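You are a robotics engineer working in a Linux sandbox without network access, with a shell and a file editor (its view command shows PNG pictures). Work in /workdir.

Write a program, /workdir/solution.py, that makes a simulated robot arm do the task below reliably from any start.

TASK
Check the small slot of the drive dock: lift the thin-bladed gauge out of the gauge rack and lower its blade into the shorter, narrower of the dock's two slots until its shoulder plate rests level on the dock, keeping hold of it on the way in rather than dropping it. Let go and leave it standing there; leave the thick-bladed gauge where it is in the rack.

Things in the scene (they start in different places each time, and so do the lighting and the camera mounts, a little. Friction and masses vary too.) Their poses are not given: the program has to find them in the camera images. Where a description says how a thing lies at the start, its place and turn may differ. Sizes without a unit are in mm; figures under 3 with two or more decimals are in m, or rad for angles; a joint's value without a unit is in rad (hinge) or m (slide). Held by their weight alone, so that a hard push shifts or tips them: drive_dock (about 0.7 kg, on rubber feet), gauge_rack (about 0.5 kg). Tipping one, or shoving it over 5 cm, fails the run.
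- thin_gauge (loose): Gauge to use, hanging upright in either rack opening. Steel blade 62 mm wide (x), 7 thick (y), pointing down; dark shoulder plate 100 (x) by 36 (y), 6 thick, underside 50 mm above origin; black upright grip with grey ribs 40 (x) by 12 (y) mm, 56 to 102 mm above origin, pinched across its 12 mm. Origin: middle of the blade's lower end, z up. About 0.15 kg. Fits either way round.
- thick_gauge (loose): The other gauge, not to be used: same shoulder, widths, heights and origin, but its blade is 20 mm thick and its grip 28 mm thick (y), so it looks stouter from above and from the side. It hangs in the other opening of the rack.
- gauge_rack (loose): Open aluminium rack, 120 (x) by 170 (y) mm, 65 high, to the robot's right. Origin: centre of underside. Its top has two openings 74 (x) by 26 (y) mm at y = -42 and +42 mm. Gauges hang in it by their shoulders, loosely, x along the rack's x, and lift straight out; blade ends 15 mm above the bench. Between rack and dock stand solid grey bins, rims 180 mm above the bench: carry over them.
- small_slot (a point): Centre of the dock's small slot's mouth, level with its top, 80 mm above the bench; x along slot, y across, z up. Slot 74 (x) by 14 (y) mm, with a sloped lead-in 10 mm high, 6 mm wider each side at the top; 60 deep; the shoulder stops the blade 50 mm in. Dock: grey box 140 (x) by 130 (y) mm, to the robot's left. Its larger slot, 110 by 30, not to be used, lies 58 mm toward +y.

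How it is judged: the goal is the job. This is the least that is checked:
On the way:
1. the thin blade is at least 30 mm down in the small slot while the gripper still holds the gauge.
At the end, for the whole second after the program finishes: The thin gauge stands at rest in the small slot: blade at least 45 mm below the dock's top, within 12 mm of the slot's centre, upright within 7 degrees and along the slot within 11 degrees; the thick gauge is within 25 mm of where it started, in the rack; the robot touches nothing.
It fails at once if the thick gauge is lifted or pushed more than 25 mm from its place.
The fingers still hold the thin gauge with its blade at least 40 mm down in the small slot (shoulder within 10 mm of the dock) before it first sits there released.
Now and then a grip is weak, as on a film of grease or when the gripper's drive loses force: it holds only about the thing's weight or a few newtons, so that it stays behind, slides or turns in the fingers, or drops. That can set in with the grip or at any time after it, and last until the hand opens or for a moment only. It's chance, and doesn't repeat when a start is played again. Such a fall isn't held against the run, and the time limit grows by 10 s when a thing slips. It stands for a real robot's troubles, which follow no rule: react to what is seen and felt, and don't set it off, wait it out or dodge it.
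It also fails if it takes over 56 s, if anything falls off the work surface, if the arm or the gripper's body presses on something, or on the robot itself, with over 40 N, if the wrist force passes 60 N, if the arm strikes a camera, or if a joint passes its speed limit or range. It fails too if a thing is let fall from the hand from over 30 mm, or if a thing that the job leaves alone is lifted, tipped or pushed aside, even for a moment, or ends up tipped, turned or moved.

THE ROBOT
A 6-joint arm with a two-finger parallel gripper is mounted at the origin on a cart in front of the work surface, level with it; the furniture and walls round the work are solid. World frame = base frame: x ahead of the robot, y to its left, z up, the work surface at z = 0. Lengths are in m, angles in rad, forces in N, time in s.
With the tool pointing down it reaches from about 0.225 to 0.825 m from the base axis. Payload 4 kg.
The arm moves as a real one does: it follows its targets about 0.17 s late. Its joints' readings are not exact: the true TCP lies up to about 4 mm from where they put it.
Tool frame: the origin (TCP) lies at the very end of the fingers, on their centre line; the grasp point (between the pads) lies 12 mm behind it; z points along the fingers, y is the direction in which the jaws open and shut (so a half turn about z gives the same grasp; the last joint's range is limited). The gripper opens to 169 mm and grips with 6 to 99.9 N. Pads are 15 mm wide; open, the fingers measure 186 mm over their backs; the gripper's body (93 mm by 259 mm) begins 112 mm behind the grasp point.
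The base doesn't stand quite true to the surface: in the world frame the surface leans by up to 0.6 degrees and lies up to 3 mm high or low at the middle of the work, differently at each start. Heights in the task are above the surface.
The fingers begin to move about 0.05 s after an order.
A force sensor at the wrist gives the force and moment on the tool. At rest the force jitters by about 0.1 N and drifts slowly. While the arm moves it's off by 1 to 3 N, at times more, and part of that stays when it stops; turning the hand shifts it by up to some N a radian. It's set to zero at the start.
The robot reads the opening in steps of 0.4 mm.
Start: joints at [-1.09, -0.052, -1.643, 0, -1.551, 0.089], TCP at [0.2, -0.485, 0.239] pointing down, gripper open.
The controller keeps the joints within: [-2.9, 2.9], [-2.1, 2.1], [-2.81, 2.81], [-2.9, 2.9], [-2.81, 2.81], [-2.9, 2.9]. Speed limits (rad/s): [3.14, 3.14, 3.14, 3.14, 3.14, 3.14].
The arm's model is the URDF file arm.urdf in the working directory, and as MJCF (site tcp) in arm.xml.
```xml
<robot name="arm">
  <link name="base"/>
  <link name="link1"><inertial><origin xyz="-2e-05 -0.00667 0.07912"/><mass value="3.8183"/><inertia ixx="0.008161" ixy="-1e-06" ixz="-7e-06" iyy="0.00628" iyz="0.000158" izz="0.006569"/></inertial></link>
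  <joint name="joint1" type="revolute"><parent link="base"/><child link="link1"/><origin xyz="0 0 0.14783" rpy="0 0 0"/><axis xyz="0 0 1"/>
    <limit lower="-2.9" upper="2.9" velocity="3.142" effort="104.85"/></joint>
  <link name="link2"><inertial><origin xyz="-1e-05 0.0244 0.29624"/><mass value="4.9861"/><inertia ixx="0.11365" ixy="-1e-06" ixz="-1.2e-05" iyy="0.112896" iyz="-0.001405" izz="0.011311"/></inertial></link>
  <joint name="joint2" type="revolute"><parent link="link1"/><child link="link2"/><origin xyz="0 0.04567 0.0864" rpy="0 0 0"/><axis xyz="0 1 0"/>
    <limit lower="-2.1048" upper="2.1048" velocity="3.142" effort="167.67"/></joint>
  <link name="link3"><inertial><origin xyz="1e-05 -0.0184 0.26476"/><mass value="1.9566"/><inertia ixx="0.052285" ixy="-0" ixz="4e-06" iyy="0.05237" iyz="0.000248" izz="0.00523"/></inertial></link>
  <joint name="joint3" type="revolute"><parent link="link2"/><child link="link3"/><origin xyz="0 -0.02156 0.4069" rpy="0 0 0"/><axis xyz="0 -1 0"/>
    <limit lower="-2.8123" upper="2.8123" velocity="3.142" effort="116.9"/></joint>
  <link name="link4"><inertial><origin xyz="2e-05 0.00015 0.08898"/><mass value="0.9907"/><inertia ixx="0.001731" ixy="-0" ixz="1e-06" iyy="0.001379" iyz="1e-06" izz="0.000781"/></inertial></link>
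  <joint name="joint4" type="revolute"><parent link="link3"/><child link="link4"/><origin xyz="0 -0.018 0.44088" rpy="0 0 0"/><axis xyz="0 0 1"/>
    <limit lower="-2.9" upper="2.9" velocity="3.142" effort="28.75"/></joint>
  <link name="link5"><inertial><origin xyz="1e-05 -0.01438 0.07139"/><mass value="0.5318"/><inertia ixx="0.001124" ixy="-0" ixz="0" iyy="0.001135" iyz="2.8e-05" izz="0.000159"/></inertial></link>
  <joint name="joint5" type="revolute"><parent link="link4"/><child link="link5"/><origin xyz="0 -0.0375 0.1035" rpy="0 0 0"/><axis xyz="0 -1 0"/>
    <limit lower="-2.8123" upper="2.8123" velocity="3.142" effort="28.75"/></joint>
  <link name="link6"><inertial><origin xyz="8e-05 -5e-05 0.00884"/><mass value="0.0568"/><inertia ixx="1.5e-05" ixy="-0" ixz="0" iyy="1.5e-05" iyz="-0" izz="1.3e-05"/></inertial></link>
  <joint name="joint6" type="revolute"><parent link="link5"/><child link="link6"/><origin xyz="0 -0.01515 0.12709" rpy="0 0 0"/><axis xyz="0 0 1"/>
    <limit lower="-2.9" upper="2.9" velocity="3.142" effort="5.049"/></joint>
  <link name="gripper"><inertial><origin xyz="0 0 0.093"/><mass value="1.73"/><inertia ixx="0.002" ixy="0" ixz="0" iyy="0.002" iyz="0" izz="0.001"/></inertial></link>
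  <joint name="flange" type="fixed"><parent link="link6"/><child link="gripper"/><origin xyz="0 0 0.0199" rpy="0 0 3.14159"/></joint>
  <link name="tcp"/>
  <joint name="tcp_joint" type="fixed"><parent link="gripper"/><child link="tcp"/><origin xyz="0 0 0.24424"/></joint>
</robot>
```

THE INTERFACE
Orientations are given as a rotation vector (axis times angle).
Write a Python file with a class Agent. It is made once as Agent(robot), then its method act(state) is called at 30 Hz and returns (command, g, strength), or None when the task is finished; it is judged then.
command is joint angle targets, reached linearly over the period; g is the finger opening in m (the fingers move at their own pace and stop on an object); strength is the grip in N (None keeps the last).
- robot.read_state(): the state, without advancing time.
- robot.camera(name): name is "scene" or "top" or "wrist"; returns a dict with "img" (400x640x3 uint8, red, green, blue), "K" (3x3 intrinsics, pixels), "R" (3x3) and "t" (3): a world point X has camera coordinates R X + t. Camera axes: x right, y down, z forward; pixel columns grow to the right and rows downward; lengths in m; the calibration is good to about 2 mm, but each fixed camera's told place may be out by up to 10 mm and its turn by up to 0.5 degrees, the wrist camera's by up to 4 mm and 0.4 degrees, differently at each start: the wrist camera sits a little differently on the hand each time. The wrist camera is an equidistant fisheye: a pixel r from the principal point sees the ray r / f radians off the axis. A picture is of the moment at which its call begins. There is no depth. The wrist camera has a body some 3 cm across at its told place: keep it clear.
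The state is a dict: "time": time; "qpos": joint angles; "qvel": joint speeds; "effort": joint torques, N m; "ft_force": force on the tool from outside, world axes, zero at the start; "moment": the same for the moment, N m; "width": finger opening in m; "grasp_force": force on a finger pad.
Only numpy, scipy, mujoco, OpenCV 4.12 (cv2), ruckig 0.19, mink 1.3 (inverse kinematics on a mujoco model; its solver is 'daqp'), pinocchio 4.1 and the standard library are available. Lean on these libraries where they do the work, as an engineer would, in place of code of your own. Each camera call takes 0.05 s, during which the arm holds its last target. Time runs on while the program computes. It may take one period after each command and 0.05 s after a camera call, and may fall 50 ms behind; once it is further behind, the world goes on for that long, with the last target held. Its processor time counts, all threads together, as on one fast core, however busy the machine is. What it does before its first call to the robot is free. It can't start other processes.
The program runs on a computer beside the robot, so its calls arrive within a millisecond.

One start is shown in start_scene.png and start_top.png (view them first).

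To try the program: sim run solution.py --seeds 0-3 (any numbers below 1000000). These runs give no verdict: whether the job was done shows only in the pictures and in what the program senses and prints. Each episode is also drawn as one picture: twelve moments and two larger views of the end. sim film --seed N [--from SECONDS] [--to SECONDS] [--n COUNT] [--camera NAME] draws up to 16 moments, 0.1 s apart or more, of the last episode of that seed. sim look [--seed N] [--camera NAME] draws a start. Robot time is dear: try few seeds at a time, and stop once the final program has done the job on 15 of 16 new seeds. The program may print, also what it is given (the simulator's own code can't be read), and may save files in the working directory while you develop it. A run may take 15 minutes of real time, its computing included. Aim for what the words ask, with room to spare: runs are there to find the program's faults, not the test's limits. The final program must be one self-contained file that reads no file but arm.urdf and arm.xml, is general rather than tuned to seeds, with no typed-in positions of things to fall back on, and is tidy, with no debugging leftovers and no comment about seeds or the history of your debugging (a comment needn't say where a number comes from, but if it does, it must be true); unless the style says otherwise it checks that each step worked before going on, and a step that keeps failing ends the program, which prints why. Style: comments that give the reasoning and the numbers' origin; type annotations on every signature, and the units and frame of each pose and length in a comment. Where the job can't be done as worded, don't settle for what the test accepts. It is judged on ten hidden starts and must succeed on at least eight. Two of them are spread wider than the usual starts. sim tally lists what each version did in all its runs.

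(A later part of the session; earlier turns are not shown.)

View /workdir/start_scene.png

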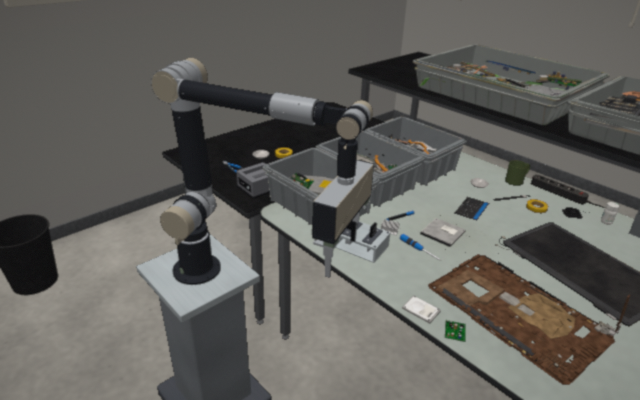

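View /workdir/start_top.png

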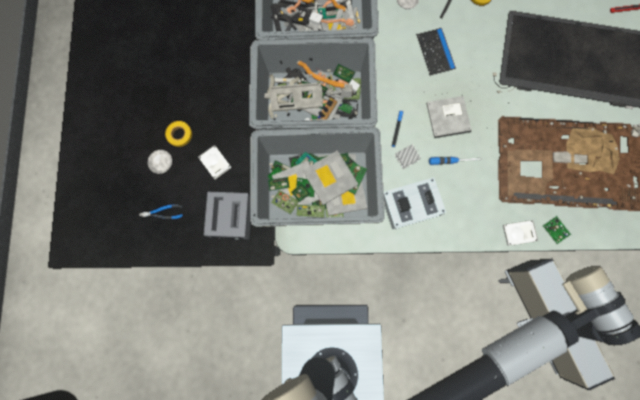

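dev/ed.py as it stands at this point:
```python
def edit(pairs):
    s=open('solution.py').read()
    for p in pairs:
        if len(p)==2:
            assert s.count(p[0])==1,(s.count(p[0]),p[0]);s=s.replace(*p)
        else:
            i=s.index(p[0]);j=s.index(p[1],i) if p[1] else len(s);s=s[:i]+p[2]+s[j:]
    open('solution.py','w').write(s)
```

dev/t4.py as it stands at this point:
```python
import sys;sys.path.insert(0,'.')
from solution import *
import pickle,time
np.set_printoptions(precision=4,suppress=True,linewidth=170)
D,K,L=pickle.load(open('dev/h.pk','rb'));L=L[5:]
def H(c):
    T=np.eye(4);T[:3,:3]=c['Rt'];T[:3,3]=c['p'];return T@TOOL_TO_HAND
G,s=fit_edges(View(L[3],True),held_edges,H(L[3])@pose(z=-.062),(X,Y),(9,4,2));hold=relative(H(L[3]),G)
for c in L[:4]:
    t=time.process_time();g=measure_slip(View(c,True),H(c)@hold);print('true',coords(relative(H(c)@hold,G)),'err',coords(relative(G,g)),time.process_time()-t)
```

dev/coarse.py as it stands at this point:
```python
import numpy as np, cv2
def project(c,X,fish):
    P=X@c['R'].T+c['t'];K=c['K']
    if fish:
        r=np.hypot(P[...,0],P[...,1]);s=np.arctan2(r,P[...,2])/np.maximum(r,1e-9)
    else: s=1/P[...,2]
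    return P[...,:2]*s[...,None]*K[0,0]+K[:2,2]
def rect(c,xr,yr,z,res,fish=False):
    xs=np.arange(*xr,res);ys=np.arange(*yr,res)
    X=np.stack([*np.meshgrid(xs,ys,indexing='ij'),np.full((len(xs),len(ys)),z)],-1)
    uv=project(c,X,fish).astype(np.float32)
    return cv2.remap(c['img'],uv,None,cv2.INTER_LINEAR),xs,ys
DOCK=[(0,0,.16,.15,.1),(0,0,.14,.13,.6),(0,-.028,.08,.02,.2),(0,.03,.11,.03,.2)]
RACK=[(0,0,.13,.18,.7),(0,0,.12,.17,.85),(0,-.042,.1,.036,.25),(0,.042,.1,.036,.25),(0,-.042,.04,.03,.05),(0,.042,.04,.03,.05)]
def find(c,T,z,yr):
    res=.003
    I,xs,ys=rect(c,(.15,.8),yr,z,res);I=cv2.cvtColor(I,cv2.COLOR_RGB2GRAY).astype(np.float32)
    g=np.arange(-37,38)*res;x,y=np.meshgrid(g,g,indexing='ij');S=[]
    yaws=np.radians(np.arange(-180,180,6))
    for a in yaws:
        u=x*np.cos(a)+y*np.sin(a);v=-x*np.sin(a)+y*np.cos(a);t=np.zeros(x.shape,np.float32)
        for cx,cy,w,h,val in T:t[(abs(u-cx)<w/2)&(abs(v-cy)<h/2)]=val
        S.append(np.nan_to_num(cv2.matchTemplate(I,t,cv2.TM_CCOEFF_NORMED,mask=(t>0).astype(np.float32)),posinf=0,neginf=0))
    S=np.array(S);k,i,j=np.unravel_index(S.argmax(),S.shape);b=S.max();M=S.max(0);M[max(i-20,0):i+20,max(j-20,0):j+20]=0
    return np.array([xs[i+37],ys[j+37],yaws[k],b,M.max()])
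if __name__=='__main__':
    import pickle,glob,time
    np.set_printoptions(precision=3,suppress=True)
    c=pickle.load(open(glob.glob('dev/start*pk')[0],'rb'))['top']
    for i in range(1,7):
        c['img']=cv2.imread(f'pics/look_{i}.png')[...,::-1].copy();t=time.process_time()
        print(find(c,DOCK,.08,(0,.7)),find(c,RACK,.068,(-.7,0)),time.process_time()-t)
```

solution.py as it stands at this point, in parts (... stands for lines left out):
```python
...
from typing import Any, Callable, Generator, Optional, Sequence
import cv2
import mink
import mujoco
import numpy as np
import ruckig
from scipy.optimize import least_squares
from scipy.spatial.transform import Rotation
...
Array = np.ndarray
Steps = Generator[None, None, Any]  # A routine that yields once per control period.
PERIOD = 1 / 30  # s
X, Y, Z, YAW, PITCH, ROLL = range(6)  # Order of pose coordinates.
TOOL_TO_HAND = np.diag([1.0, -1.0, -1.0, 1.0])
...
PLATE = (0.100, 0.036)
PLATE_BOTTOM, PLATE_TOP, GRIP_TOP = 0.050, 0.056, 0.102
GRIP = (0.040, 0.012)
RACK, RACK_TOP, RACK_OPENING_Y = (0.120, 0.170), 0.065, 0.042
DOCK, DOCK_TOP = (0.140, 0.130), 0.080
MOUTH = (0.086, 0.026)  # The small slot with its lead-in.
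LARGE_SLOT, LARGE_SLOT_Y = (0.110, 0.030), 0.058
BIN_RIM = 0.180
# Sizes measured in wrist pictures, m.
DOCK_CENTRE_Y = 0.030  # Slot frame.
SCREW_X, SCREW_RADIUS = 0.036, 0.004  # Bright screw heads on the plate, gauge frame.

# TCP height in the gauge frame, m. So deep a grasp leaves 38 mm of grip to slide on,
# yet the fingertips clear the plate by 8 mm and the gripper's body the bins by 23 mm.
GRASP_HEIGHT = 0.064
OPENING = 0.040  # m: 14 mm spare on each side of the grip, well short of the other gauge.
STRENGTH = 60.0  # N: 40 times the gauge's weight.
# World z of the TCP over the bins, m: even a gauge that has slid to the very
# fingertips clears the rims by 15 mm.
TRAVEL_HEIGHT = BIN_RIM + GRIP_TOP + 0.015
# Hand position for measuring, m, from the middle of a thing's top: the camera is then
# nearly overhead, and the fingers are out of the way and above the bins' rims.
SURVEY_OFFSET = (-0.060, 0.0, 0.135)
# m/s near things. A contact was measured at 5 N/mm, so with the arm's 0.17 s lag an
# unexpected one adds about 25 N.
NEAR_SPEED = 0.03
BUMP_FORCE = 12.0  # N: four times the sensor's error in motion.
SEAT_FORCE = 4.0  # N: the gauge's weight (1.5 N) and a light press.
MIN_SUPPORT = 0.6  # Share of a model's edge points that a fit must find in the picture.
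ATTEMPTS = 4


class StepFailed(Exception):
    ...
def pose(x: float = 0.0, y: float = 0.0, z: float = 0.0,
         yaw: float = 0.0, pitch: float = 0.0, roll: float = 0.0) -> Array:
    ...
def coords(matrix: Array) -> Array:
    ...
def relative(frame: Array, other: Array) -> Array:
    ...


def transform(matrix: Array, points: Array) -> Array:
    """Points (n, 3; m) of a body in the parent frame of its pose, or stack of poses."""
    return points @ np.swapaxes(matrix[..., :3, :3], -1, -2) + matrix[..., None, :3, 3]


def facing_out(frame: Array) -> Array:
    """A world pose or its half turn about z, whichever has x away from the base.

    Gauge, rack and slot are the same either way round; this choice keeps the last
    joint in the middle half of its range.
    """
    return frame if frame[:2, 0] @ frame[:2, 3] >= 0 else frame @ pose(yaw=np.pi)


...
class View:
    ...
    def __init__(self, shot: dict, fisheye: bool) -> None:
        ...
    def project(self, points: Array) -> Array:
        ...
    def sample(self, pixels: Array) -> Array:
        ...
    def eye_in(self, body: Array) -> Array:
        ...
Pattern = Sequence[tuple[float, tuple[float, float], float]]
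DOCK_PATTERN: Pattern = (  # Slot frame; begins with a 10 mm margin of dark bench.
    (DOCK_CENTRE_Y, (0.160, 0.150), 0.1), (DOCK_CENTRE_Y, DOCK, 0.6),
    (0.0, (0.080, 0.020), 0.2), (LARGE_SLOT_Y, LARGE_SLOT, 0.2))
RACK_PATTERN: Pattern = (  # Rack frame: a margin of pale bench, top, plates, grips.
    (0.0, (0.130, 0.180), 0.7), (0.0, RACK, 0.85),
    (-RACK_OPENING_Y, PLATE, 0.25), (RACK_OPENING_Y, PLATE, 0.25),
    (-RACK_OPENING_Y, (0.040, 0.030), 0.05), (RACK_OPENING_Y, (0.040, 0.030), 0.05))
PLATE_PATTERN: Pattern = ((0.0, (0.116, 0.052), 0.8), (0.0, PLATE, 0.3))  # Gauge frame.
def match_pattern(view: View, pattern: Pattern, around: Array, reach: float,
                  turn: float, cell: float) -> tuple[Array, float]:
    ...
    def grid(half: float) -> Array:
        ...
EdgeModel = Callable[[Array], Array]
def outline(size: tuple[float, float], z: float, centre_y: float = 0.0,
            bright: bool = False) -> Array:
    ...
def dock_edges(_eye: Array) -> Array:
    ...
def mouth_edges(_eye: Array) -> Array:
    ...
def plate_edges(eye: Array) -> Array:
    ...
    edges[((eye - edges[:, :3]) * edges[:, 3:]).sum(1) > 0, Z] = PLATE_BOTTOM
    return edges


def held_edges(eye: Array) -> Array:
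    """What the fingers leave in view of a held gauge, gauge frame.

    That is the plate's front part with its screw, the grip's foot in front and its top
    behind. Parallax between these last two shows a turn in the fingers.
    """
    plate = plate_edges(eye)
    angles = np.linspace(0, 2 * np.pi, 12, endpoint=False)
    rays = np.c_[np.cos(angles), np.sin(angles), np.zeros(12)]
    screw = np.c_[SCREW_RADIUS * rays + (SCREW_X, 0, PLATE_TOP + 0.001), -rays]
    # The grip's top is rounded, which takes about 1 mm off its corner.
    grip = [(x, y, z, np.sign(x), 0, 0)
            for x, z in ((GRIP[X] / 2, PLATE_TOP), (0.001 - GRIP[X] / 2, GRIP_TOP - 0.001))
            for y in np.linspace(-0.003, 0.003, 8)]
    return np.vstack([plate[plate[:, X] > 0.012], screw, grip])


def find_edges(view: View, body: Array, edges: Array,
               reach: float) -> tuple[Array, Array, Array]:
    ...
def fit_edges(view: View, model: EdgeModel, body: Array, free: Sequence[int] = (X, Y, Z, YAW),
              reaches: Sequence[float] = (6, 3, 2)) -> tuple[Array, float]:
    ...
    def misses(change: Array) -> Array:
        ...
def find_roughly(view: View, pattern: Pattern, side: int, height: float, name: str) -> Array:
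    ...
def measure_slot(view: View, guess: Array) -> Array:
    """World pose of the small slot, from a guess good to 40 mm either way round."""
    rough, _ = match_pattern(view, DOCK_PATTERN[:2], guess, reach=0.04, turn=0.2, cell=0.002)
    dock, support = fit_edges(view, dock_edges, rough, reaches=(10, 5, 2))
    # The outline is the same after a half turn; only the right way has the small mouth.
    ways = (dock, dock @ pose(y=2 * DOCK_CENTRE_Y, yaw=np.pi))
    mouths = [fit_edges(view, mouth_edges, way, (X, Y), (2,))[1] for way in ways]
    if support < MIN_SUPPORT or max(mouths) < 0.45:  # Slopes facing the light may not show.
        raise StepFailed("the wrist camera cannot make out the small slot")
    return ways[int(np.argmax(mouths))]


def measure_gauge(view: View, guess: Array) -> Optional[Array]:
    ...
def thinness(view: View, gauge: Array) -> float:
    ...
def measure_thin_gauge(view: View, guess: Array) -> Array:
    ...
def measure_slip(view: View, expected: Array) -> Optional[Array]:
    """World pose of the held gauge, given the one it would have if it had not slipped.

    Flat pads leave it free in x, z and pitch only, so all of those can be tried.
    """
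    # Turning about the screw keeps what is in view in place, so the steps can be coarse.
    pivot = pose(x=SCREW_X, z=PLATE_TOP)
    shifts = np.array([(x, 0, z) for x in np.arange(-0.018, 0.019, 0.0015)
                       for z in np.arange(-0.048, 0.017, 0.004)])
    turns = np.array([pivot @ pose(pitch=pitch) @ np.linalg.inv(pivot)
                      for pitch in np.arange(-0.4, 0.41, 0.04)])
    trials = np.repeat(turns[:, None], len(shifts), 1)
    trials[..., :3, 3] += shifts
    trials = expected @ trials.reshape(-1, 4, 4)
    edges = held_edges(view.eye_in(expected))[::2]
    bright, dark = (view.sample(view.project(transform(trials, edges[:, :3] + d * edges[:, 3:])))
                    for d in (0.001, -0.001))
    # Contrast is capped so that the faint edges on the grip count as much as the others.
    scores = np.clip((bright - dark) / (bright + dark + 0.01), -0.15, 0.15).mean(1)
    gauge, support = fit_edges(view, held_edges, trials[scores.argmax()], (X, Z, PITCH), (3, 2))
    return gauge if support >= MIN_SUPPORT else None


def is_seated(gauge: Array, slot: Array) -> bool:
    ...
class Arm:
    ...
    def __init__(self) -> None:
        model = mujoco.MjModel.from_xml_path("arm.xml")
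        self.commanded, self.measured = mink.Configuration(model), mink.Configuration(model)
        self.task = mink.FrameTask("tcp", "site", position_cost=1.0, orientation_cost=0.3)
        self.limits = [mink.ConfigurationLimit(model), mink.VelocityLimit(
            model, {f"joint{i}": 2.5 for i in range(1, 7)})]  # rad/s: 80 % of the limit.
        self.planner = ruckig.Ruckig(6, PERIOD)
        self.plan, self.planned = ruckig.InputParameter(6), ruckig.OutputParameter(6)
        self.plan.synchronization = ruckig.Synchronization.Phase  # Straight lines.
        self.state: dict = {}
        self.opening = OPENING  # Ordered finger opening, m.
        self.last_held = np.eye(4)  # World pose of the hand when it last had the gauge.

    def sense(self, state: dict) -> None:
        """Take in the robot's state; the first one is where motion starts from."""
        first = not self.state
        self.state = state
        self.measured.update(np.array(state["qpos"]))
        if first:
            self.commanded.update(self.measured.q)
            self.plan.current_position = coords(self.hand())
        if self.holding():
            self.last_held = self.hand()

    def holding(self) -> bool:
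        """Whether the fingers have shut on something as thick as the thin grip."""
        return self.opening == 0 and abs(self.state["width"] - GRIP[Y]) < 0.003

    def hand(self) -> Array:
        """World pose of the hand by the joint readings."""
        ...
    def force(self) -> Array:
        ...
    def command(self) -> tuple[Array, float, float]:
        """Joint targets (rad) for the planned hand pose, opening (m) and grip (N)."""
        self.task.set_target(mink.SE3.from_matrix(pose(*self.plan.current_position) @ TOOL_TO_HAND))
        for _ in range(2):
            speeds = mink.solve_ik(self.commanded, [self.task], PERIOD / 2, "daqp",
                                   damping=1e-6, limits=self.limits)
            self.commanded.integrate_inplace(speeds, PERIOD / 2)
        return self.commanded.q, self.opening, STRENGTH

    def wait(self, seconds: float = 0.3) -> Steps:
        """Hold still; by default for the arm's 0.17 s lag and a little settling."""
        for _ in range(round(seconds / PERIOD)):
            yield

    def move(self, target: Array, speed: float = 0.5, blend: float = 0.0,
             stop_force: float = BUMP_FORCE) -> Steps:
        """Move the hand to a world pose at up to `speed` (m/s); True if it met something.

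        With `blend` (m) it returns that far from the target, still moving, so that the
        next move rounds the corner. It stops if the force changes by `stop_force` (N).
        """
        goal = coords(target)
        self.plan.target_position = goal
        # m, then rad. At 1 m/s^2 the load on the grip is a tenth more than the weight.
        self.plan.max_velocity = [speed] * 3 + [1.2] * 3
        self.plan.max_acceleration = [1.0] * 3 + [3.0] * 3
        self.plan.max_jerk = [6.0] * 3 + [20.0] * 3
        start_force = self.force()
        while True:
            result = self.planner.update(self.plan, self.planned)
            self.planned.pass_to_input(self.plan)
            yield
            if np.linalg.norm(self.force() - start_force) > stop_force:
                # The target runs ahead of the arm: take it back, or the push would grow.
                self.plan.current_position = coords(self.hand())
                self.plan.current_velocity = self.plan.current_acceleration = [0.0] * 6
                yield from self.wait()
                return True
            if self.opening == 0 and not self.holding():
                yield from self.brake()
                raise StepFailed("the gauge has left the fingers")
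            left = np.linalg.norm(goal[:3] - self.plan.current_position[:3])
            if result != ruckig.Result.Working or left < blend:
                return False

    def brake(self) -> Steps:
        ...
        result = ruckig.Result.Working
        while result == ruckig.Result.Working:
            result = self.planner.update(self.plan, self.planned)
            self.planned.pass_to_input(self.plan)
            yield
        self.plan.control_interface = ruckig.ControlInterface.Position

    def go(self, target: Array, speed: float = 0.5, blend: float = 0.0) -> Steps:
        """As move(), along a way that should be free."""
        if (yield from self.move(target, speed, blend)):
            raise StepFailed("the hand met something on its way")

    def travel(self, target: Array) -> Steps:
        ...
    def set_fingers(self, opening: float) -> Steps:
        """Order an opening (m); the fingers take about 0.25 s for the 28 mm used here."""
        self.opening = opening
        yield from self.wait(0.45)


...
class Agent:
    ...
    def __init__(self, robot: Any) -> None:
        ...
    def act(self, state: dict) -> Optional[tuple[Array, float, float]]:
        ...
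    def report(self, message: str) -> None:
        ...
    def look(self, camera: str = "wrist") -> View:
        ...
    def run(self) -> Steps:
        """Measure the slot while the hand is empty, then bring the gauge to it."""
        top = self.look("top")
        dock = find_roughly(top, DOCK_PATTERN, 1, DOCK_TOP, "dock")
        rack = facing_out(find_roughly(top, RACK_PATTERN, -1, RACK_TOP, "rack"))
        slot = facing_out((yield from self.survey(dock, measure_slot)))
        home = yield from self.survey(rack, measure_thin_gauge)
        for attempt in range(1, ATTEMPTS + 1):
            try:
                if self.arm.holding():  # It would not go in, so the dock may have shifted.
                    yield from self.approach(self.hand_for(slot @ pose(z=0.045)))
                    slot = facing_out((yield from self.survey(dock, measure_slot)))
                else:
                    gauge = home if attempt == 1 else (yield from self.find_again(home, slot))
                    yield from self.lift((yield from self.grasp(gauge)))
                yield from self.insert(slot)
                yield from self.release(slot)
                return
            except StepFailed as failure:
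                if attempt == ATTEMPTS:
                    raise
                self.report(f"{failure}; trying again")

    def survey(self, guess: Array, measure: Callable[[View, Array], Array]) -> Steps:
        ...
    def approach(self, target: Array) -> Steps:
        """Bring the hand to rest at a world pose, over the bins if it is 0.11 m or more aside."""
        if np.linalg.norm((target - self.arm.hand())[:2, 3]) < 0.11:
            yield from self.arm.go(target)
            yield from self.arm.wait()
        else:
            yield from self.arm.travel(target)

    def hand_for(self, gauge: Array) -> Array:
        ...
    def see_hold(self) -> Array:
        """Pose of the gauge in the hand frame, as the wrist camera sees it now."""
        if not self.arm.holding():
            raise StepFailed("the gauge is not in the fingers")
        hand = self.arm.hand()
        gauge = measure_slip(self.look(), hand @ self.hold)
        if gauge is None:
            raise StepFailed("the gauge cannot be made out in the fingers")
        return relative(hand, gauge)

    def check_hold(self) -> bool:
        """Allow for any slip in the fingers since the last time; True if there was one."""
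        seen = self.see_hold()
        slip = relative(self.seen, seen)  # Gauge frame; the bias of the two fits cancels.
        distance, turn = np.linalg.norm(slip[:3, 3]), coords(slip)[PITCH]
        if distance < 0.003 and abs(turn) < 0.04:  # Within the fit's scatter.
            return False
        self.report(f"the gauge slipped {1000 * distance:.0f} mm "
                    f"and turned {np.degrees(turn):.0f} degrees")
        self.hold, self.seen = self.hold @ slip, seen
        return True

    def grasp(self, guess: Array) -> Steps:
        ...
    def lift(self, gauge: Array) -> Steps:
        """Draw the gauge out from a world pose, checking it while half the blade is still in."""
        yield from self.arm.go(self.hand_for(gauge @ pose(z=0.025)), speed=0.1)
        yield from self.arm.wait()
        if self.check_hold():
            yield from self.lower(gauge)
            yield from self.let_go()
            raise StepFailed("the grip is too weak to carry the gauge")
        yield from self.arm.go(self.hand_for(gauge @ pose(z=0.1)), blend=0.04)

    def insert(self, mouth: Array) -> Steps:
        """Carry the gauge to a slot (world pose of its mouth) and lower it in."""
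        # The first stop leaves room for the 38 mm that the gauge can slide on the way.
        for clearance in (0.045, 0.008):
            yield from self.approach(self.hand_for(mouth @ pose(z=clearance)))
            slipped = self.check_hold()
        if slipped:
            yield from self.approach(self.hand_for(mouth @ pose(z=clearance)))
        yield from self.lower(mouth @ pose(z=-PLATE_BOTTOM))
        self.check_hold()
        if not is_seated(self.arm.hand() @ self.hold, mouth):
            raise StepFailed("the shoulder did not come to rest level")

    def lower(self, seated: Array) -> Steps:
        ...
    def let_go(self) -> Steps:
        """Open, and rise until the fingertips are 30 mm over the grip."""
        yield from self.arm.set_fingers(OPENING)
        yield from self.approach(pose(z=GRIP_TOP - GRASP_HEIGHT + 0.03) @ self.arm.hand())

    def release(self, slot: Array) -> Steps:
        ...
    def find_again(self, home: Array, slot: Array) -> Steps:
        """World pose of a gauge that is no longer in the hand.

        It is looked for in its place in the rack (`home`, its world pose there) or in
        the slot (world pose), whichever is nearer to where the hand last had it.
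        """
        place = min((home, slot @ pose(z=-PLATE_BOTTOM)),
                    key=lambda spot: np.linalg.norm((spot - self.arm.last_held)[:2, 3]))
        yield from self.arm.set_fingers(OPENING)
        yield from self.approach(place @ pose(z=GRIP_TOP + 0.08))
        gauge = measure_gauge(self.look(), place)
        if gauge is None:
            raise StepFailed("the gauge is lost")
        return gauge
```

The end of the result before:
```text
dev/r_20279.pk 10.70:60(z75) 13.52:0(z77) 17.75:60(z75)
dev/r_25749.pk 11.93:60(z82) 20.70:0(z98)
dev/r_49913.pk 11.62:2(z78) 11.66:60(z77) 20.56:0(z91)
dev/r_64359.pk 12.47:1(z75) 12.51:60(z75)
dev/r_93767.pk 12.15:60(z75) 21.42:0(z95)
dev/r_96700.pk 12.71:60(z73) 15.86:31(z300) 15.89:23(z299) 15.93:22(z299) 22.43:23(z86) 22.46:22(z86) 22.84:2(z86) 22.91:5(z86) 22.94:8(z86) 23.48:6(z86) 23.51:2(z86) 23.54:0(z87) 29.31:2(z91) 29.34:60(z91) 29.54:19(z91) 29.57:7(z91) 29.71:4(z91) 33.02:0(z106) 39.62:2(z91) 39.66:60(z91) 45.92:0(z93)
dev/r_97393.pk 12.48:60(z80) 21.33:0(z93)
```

```bash
cd /workdir; cat > dev/e2.py <<'E'
from ed import edit
edit([
('''the grip's foot in front and its top
    behind. Parallax between these last two shows a turn in the fingers.''','''the grip's foot in front and both
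    ends of its top. Parallax between foot and top shows a turn in the fingers.'''),
('''    # The grip's top is rounded''','''    return np.vstack([plate[''','''    top_x, top_z = GRIP[X] / 2 - 0.001, GRIP_TOP - 0.001  # Rounding takes 1 mm off the corner.
    grip = [(x, y, z, sign, 0, 0) for y in np.linspace(-0.003, 0.003, 8) for x, z, sign in
            ((GRIP[X] / 2, PLATE_TOP, 1), (top_x, top_z, -1), (-top_x, top_z, -1))]
'''),
('''        self.last_held = np.eye(4)  # World pose of the hand when it last had the gauge.
''','''        self.strength = STRENGTH  # Ordered grip, N.
'''),
('''        first = not self.state
''','''    def holding''','''        previous, self.state = self.state, state
        self.measured.update(np.array(state["qpos"]))
        if not previous:
            self.commanded.update(self.measured.q)
            self.plan.current_position = coords(self.hand())
        elif self.holding() and state["grasp_force"] < 0.9 * previous["grasp_force"]:
            self.strength = FULL_STRENGTH  # A sound grip is steady to 1 %; this one is fading.

'''),
('self.opening, STRENGTH\n','self.opening, self.strength\n'),
('        self.opening = opening\n','        self.opening, self.strength = opening, STRENGTH\n'),
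("STRENGTH = 60.0  # N: 40 times the gauge's weight.\n","STRENGTH = 45.0  # N: 30 times the gauge's weight.\nFULL_STRENGTH = 99.9  # N: all the gripper has, for a grip that is felt or seen to give.\n"),
('''        distance, turn = np''','''            return False
        self.report''','''        pads = np.array([[0, 0, GRASP_HEIGHT]])
        distance, turn = np.linalg.norm(transform(slip, pads) - pads), coords(slip)[PITCH]
        if distance < 0.003 and abs(turn) < 0.05:  # The fit scatters by up to 1.5 mm, 0.035 rad.
'''),
('''        self.hold, self.seen = self.hold @ slip, seen
''','''        self.hold, self.seen = self.hold @ slip, seen
        self.arm.strength = FULL_STRENGTH
'''),
('''        if self.check_hold():
            yield from self.lower(gauge)''','''        yield from self.arm.go(self.hand_for(gauge @ pose(z=0.1))''','''        try:
            if self.check_hold():
                raise StepFailed("the grip is too weak to carry the gauge")
        except StepFailed:
            yield from self.lower(gauge)
            yield from self.let_go()
            raise
'''),
('''        yield from self.arm.set_fingers(OPENING)
        yield from self.approach(pose(z=GRIP''','''        # Ease off first: fingertips that bear on the plate would drag it as they open.
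        # 2 mm undoes the seating press, about 8 N at 5 N/mm.
        if self.arm.holding():
            yield from self.arm.move(pose(z=0.002) @ pose(*self.arm.plan.current_position))
            yield from self.arm.wait(0.1)
        yield from self.arm.set_fingers(OPENING)
        yield from self.approach(pose(z=GRIP'''),
('whichever is nearer to where the hand last had it.','whichever is nearer: the hand stops as soon as it is empty.'),
('self.arm.last_held','self.arm.hand()'),
])
E
PYTHONPATH=dev python3 dev/e2.py; python3 dev/t4.py
cat > dev/inj.py <<'E'
_B=Agent
class Agent(_B):
    t0=None
    def act(s,st):
        r=super().act(st)
        if r is None:return r
        x,y,z=s.arm.hand()[:3,3]
        if s.t0 is None and s.arm.holding() and eval(COND):s.t0=st['time'];print('INJECT',s.t0,x,y,z)
        if s.t0 and st['time']<s.t0+.2:return r[0],.014,r[2]
        return r
E
cat > dev/inj.sh <<'E'
(cat solution.py; echo "VERB=0;COND='$2'"; cat dev/log.py dev/inj.py) > dev/runi.py; sim run dev/runi.py --seeds $1 | grep -v "   slip\|   thin"
E
sh dev/inj.sh 9 "z>.17"; sh dev/inj.sh 10 "y>-.1"; sh dev/inj.sh 11 "y>0 and z<.26"
```

```text
true [ 0.0147  0.0001  0.0015 -0.0004 -0.1999  0.0002] err [-0.0058 -0.0001  0.004   0.0004  0.0908 -0.0002] 0.06336161899999992
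true [-0.0178 -0.0001 -0.0142 -0.0005  0.1997 -0.0002] err [ 0.0011  0.0001  0.0018  0.0005 -0.0048  0.0001] 0.04826606699999991
true [ 0.0001 -0.     -0.026  -0.0002 -0.0001 -0.0001] err [-0.0007  0.      0.0012  0.0002  0.0112  0.0001] 0.04729301600000002
true [-0.  0. -0. -0.  0. -0.] err [ 0.0007 -0.      0.0002  0.     -0.0094  0.    ] 0.043981873999999976
seed 9: ran (32.32 s, 1.1 s of it while the program computed)
  peaks (forces smoothed over 0.04 s; joint_speed as a share of its limit): {'wrist_N': 4.67, 'joint_speed': 0.54}
  printed:
    INJECT 14.1833 0.48691196240441986 -0.266450730110424 0.17604051434393495
     14.8 s  the gauge has left the fingers; trying again
     30.8 s  done: the thin gauge stands in the small slot
    dev/r_77007.pk
seed 9 drawn, picture: /workdir/pics/film_14_9.png
1 run
seed 10: ran (21.08 s, 1.1 s of it while the program computed)
  peaks (forces smoothed over 0.04 s; joint_speed as a share of its limit): {'wrist_N': 3.54, 'joint_speed': 0.45}
  printed:
    INJECT 15.35 0.53182590383762 -0.09814178234892852 0.2993440997073066
     16.3 s  the gauge has left the fingers; trying again
     17.9 s  the gauge is lost; trying again
     18.7 s  the gauge is lost; trying again
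     19.6 s  giving up: the gauge is lost
    dev/r_6520.pk
seed 10 drawn, picture: /workdir/pics/film_15_10.png
1 run
seed 11: ran (31.82 s, 1.07 s of it while the program computed)
  peaks (forces smoothed over 0.04 s; joint_speed as a share of its limit): {'wrist_N': 4.13, 'joint_speed': 0.48}
  printed:
    INJECT 16.8583 0.551061443304711 0.38615375952476116 0.25524035111788634
     17.2 s  the gauge has left the fingers; trying again
     30.3 s  done: the thin gauge stands in the small slot
    dev/r_83984.pk
seed 11 drawn, picture: /workdir/pics/film_16_11.png
1 run
```

```bash
cd /workdir; sim film --seed 10 --from 15.3 --to 16.8 --n 12 --camera wrist; python3 -c "
import pickle,cv2,numpy as np
L,S=pickle.load(open('dev/r_6520.pk','rb'))
f=lambda c,x,y:cv2.resize(c['img'][y:y+130,x:x+160],None,fx=5,fy=5,interpolation=cv2.INTER_CUBIC)
cv2.imwrite('pics/m.png',np.vstack([np.hstack([f(L[0],230,110),f(L[-3],230,110)]),np.hstack([f(L[-2],240,120),cv2.resize(L[-1]['img'],(800,650))])])[...,::-1])"
```

View /workdir/pics/m.png

```text
picture: /workdir/pics/part_1_10.png
```

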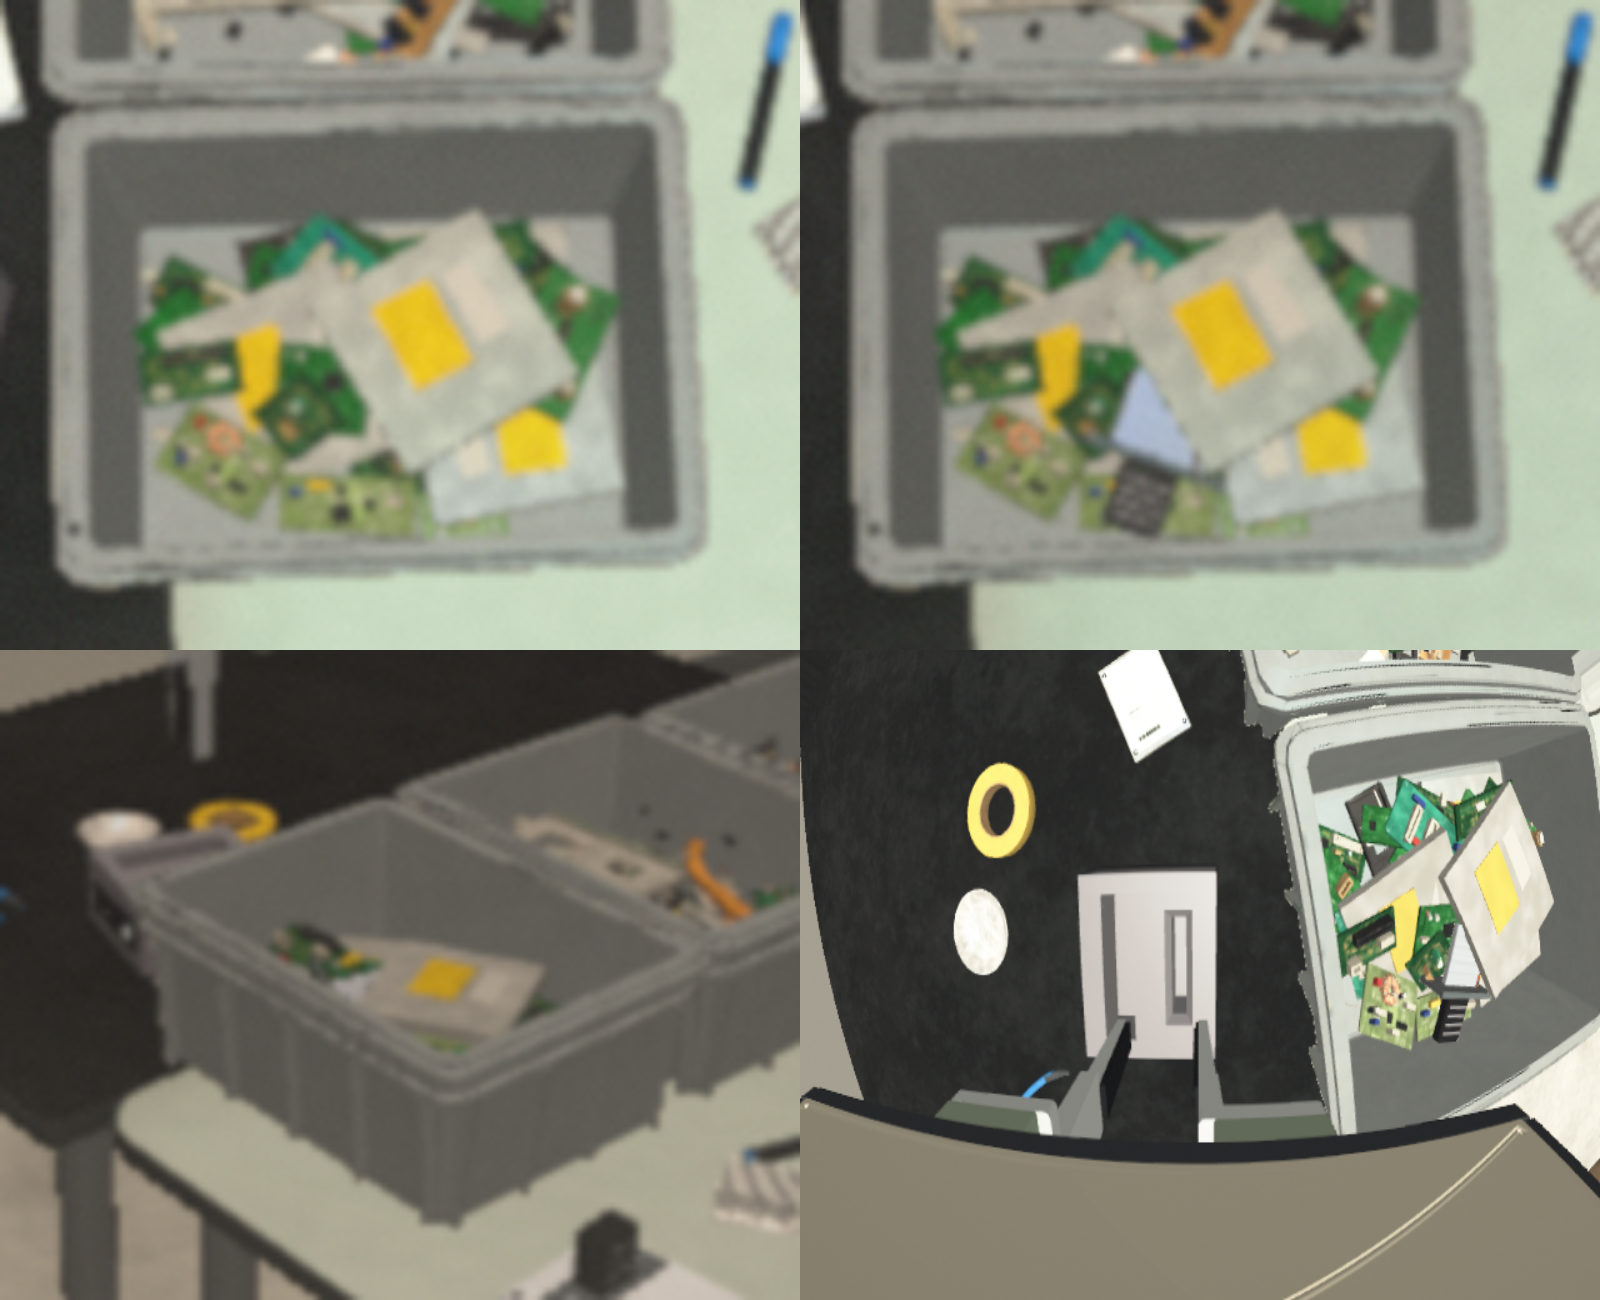

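```bash
cd /workdir; cat >> dev/t4.py <<'E'
c=L[0];v=View(c,True);g=measure_slip(v,H(c)@hold)
I=cv2.resize((255*(c['img'][155:305,255:335]/255)**.6).astype('u1'),None,fx=7,fy=7,interpolation=cv2.INTER_CUBIC)
for T,col in((g,(255,0,0)),(G,(0,255,0))):
  for p in v.project(transform(T,held_edges(v.eye_in(T))[:,:3])):cv2.circle(I,tuple(((p-(255,155)+.5)*7).astype(int).tolist()),1,col,-1)
cv2.imwrite('pics/m.png',I[...,::-1]);r=fit_edges(v,held_edges,G,(X,Z,PITCH),(3,2));print(coords(relative(G,r[0])),r[1],fit_edges(v,held_edges,g,(X,Z,PITCH),(2,))[1])
E
python3 dev/t4.py
```

View /workdir/pics/m.png

```text
true [ 0.0147  0.0001  0.0015 -0.0004 -0.1999  0.0002] err [-0.0058 -0.0001  0.004   0.0004  0.0908 -0.0002] 0.06808708199999991
true [-0.0178 -0.0001 -0.0142 -0.0005  0.1997 -0.0002] err [ 0.0011  0.0001  0.0018  0.0005 -0.0048  0.0001] 0.05306308100000012
true [ 0.0001 -0.     -0.026  -0.0002 -0.0001 -0.0001] err [-0.0007  0.      0.0012  0.0002  0.0112  0.0001] 0.05210854000000009
true [-0.  0. -0. -0.  0. -0.] err [ 0.0007 -0.      0.0002  0.     -0.0094  0.    ] 0.055758773000000206
[-0.0035  0.      0.0018  0.      0.0438  0.    ] 0.9154929577464789 0.8028169014084507
```

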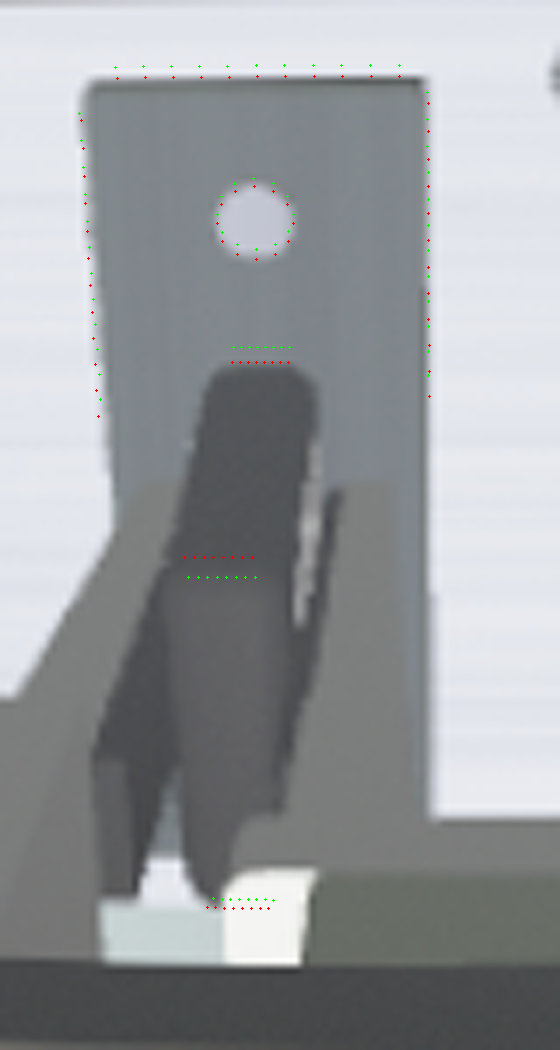

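```bash
cd /workdir; cat > dev/e3.py <<'E'
from ed import edit
edit([
('''    gauge, support = fit_edges(view, held_edges, trials[scores.argmax()], (X, Z, PITCH), (3, 2))
''','''    # A finger can mimic the grip's rear edge, so the four best turns are all refined.
    best = scores.reshape(len(turns), -1).argmax(1) + len(shifts) * np.arange(len(turns))
    gauge, support = max((fit_edges(view, held_edges, trials[index], (X, Z, PITCH), (3, 2))
                          for index in best[np.argsort(-scores[best])[:4]]),
                         key=lambda fit: fit[1])
'''),
('def facing_out','\n\n# -----','''def facing(frame: Array, direction: Array) -> Array:
    """A world pose or its half turn about z, whichever has x along a world direction."""
    return frame if frame[:2, X] @ direction[:2] >= 0 else frame @ pose(yaw=np.pi)


def facing_out(frame: Array) -> Array:
    """A world pose or its half turn about z, whichever has x away from the base.

    Gauge, rack and slot are the same either way round; this choice keeps the last
    joint within about a quarter turn of the middle of its range.
    """
    return facing(frame, frame[:, 3])
'''),
('''    return ways[int(np.argmax(mouths))]
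''','''    # The camera's error cancels only if the hand inserts the same way round as it looked.
    return facing(ways[int(np.argmax(mouths))], facing_out(guess)[:, X])
'''),
('''        slot = facing_out((yield from self.survey(dock, measure_slot)))
        home''','''        slot = yield from self.survey(dock, measure_slot)
        home'''),
('slot = facing_out((yield from self.survey(dock, measure_slot)))','slot = yield from self.survey(dock, measure_slot)'),
('OPENING = 0.040  # m: 14 mm spare on each side of the grip, well short of the other gauge.','OPENING = 0.034  # m: 11 mm spare on each side of the grip, yet slim beside a bin.'),
('for the 28 mm used here','for the 22 mm used here'),
('# m/s near things.','FREE_SPEED = 0.7  # m/s: about 2 rad/s of the first joint where the way passes nearest the base.\n# m/s near things.'),
('def move(self, target: Array, speed: float = 0.5','def move(self, target: Array, speed: float = FREE_SPEED'),
('def go(self, target: Array, speed: float = 0.5','def go(self, target: Array, speed: float = FREE_SPEED'),
("BUMP_FORCE = 12.0  # N: four times","BUMP_FORCE = 15.0  # N: five times"),
('# m, then rad. At 1 m/s^2 the load on the grip is a tenth more than the weight.','# m, then rad. These accelerations add only a tenth to the weight on the grip.'),
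('[1.0] * 3 + [3.0] * 3','[1.5, 1.5, 0.8] + [3.0] * 3'),('[6.0] * 3','[8.0] * 3'),
('''        if not is_seated(self.arm.hand() @ self.hold, mouth):
''','''        gauge = self.arm.hand() @ self.hold
        if not is_seated(gauge, mouth):
            # Within 10 mm of home it is only askew in the fingers, which a new grasp mends.
            if relative(mouth, gauge)[Z, 3] < 0.010 - PLATE_BOTTOM:
                yield from self.let_go()
'''),
('raise StepFailed("the gauge is lost")','raise StepFailed("the gauge has not come down upright in the rack or the slot")'),
])
E
PYTHONPATH=dev python3 dev/e3.py; python3 dev/t4.py
for s in $(seq 100 123); do sim look --seed $s --camera top; done | awk '{print $2}' > dev/looks.txt
cat > dev/t5.py <<'E'
import sys;sys.path.insert(0,'.')
from solution import *
import pickle,glob
c=pickle.load(open(glob.glob('dev/start*pk')[0],'rb'))['top'];O=[]
for f in open('dev/looks.txt').read().split():
    I=cv2.imread(f);c['img']=I[...,::-1].copy();v=View(c,False);o=[]
    for P,sd,h in((DOCK_PATTERN,1,.08),(RACK_PATTERN,-1,.065)):
        T,s=match_pattern(v,P,pose(.52,sd*.38,h),.3,np.pi,.003);o+=[*coords(T)[[0,1,3]],s]
        for cy,sz,_ in P[1:3]:
            for p in v.project(transform(T,outline(sz,0,cy)[:,:3])):I[round(p[1]),round(p[0])]=(0,0,255)
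    print(np.round(o,2));O.append(I[140:280,110:520])
cv2.imwrite('pics/m.png',np.vstack([np.hstack(O[i:i+3]) for i in range(0,24,3)]))
E
python3 dev/t5.py;(cat solution.py; echo VERB=0; cat dev/log.py) > dev/run.py; sim run dev/run.py --seeds 12-15
```

View /workdir/pics/m.png

```text
true [ 0.0147  0.0001  0.0015 -0.0004 -0.1999  0.0002] err [-0.0035 -0.0001  0.002   0.0004  0.0444 -0.0002] 0.08085386300000008
true [-0.0178 -0.0001 -0.0142 -0.0005  0.1997 -0.0002] err [ 0.0013  0.0001  0.0015  0.0005 -0.0089  0.0001] 0.06880532300000008
true [ 0.0001 -0.     -0.026  -0.0002 -0.0001 -0.0001] err [-0.0007  0.      0.0012  0.0002  0.0112  0.0001] 0.06366164899999993
true [-0.  0. -0. -0.  0. -0.] err [-0.0007  0.      0.0019  0.      0.0196 -0.    ] 0.06531197
[-0.0035  0.      0.0018  0.      0.0438  0.    ] 0.9154929577464789 0.9154929577464789
[ 0.45  0.4  -0.34  0.86  0.42 -0.3   3.06  0.88]
[ 0.53  0.42  0.06  0.83  0.52 -0.34 -0.14  0.87]
[ 0.44  0.32 -0.14  0.84  0.48 -0.42 -0.04  0.89]
[ 0.55  0.34  0.26  0.8   0.44 -0.38  0.16  0.89]
[ 0.43  0.33 -0.24  0.83  0.5  -0.41 -3.14  0.89]
[ 0.46  0.28  0.06  0.8   0.52 -0.32 -3.04  0.89]
[ 0.56  0.39 -0.04  0.84  0.41 -0.39 -3.14  0.88]
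[ 0.51  0.4   0.16  0.85  0.46 -0.43  0.16  0.87]
[ 0.47  0.4  -0.14  0.87  0.5  -0.31 -2.74  0.9 ]
[ 0.46  0.44 -0.14  0.87  0.44 -0.44 -0.14  0.87]
[ 0.5   0.4  -0.04  0.85  0.43 -0.31 -0.14  0.9 ]
[ 0.42  0.39  0.06  0.82  0.49 -0.31 -2.34  0.89]
[ 0.44  0.38 -0.34  0.86  0.44 -0.38 -0.24  0.91]
[ 0.59  0.36  0.06  0.83  0.48 -0.28 -0.24  0.89]
[ 0.49  0.28  0.16  0.76  0.49 -0.27  0.06  0.9 ]
[ 0.53  0.41  0.16  0.83  0.49 -0.42 -0.24  0.89]
[ 0.53  0.38  0.26  0.84  0.43 -0.24  0.06  0.91]
[ 0.53  0.4  -0.14  0.78  0.51 -0.44  2.96  0.86]
[ 0.54  0.32 -0.24  0.83  0.48 -0.34  0.06  0.87]
[ 0.49  0.35 -0.24  0.86  0.51 -0.33 -0.44  0.91]
[ 0.43  0.3   0.06  0.79  0.44 -0.24 -3.04  0.9 ]
[ 0.5   0.34  0.06  0.8   0.53 -0.35 -3.04  0.85]
[ 0.58  0.33 -0.24  0.84  0.45 -0.32 -0.04  0.9 ]
[ 0.61  0.34 -0.24  0.85  0.47 -0.31 -0.44  0.92]
seed 12: ran (22.56 s, 1.12 s of it while the program computed)
  peaks (forces smoothed over 0.04 s; joint_speed as a share of its limit): {'wrist_N': 3.5, 'joint_speed': 0.72}
  printed:
         thin 1.52
         thin 0.87
         slip [ 0.0012 -0.0007 -0.0206]
         slip [-0.0001  0.0006  0.0052]
         slip [-0.0005  0.0014  0.014 ]
         slip [0.     0.0007 0.0033]
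         slip [ 0.0004  0.0006 -0.001 ]
     21.1 s  done: the thin gauge stands in the small slot
    dev/r_13230.pk
seed 13: ran (22.77 s, 1.07 s of it while the program computed)
  peaks (forces smoothed over 0.04 s; joint_speed as a share of its limit): {'wrist_N': 4.68, 'joint_speed': 0.68}
  printed:
         thin 1.34
         thin 0.91
         slip [-0.0003  0.0009  0.0077]
         slip [-0.      0.0007  0.0029]
         slip [-0.0001  0.0008  0.0046]
         slip [0.     0.0007 0.0033]
         slip [0.0001 0.0006 0.0001]
     21.3 s  done: the thin gauge stands in the small slot
    dev/r_65830.pk
seed 14: ran (22.41 s, 1.14 s of it while the program computed)
  peaks (forces smoothed over 0.04 s; joint_speed as a share of its limit): {'wrist_N': 3.29, 'joint_speed': 0.65}
  printed:
         thin 1.21
         thin 0.95
         slip [ 0.0006 -0.0007 -0.011 ]
         slip [-0.001   0.0013  0.0189]
         slip [ 0.0004 -0.0008 -0.0105]
         slip [ 0.0009 -0.001  -0.0167]
         slip [ 0.0007 -0.0007 -0.0147]
     20.9 s  done: the thin gauge stands in the small slot
    dev/r_12884.pk
seed 15: ran (10.76 s, 1.16 s of it while the program computed)
  peaks (forces smoothed over 0.04 s; joint_speed as a share of its limit): {'wrist_N': 3.29, 'joint_speed': 0.72}
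  printed:
         thin 0.98
         thin 0.92
      7.3 s  the two gauges cannot be told apart; looking again
         thin 0.95
         thin 0.9
      8.2 s  the two gauges cannot be told apart; looking again
         thin 1.02
         thin 0.91
      9.2 s  giving up: the two gauges cannot be told apart
    dev/r_16181.pk
seed 12 drawn, picture: /workdir/pics/film_20_12.png
seed 13 drawn, picture: /workdir/pics/film_20_13.png
seed 14 drawn, picture: /workdir/pics/film_20_14.png
seed 15 drawn, picture: /workdir/pics/film_20_15.png
4 run
```

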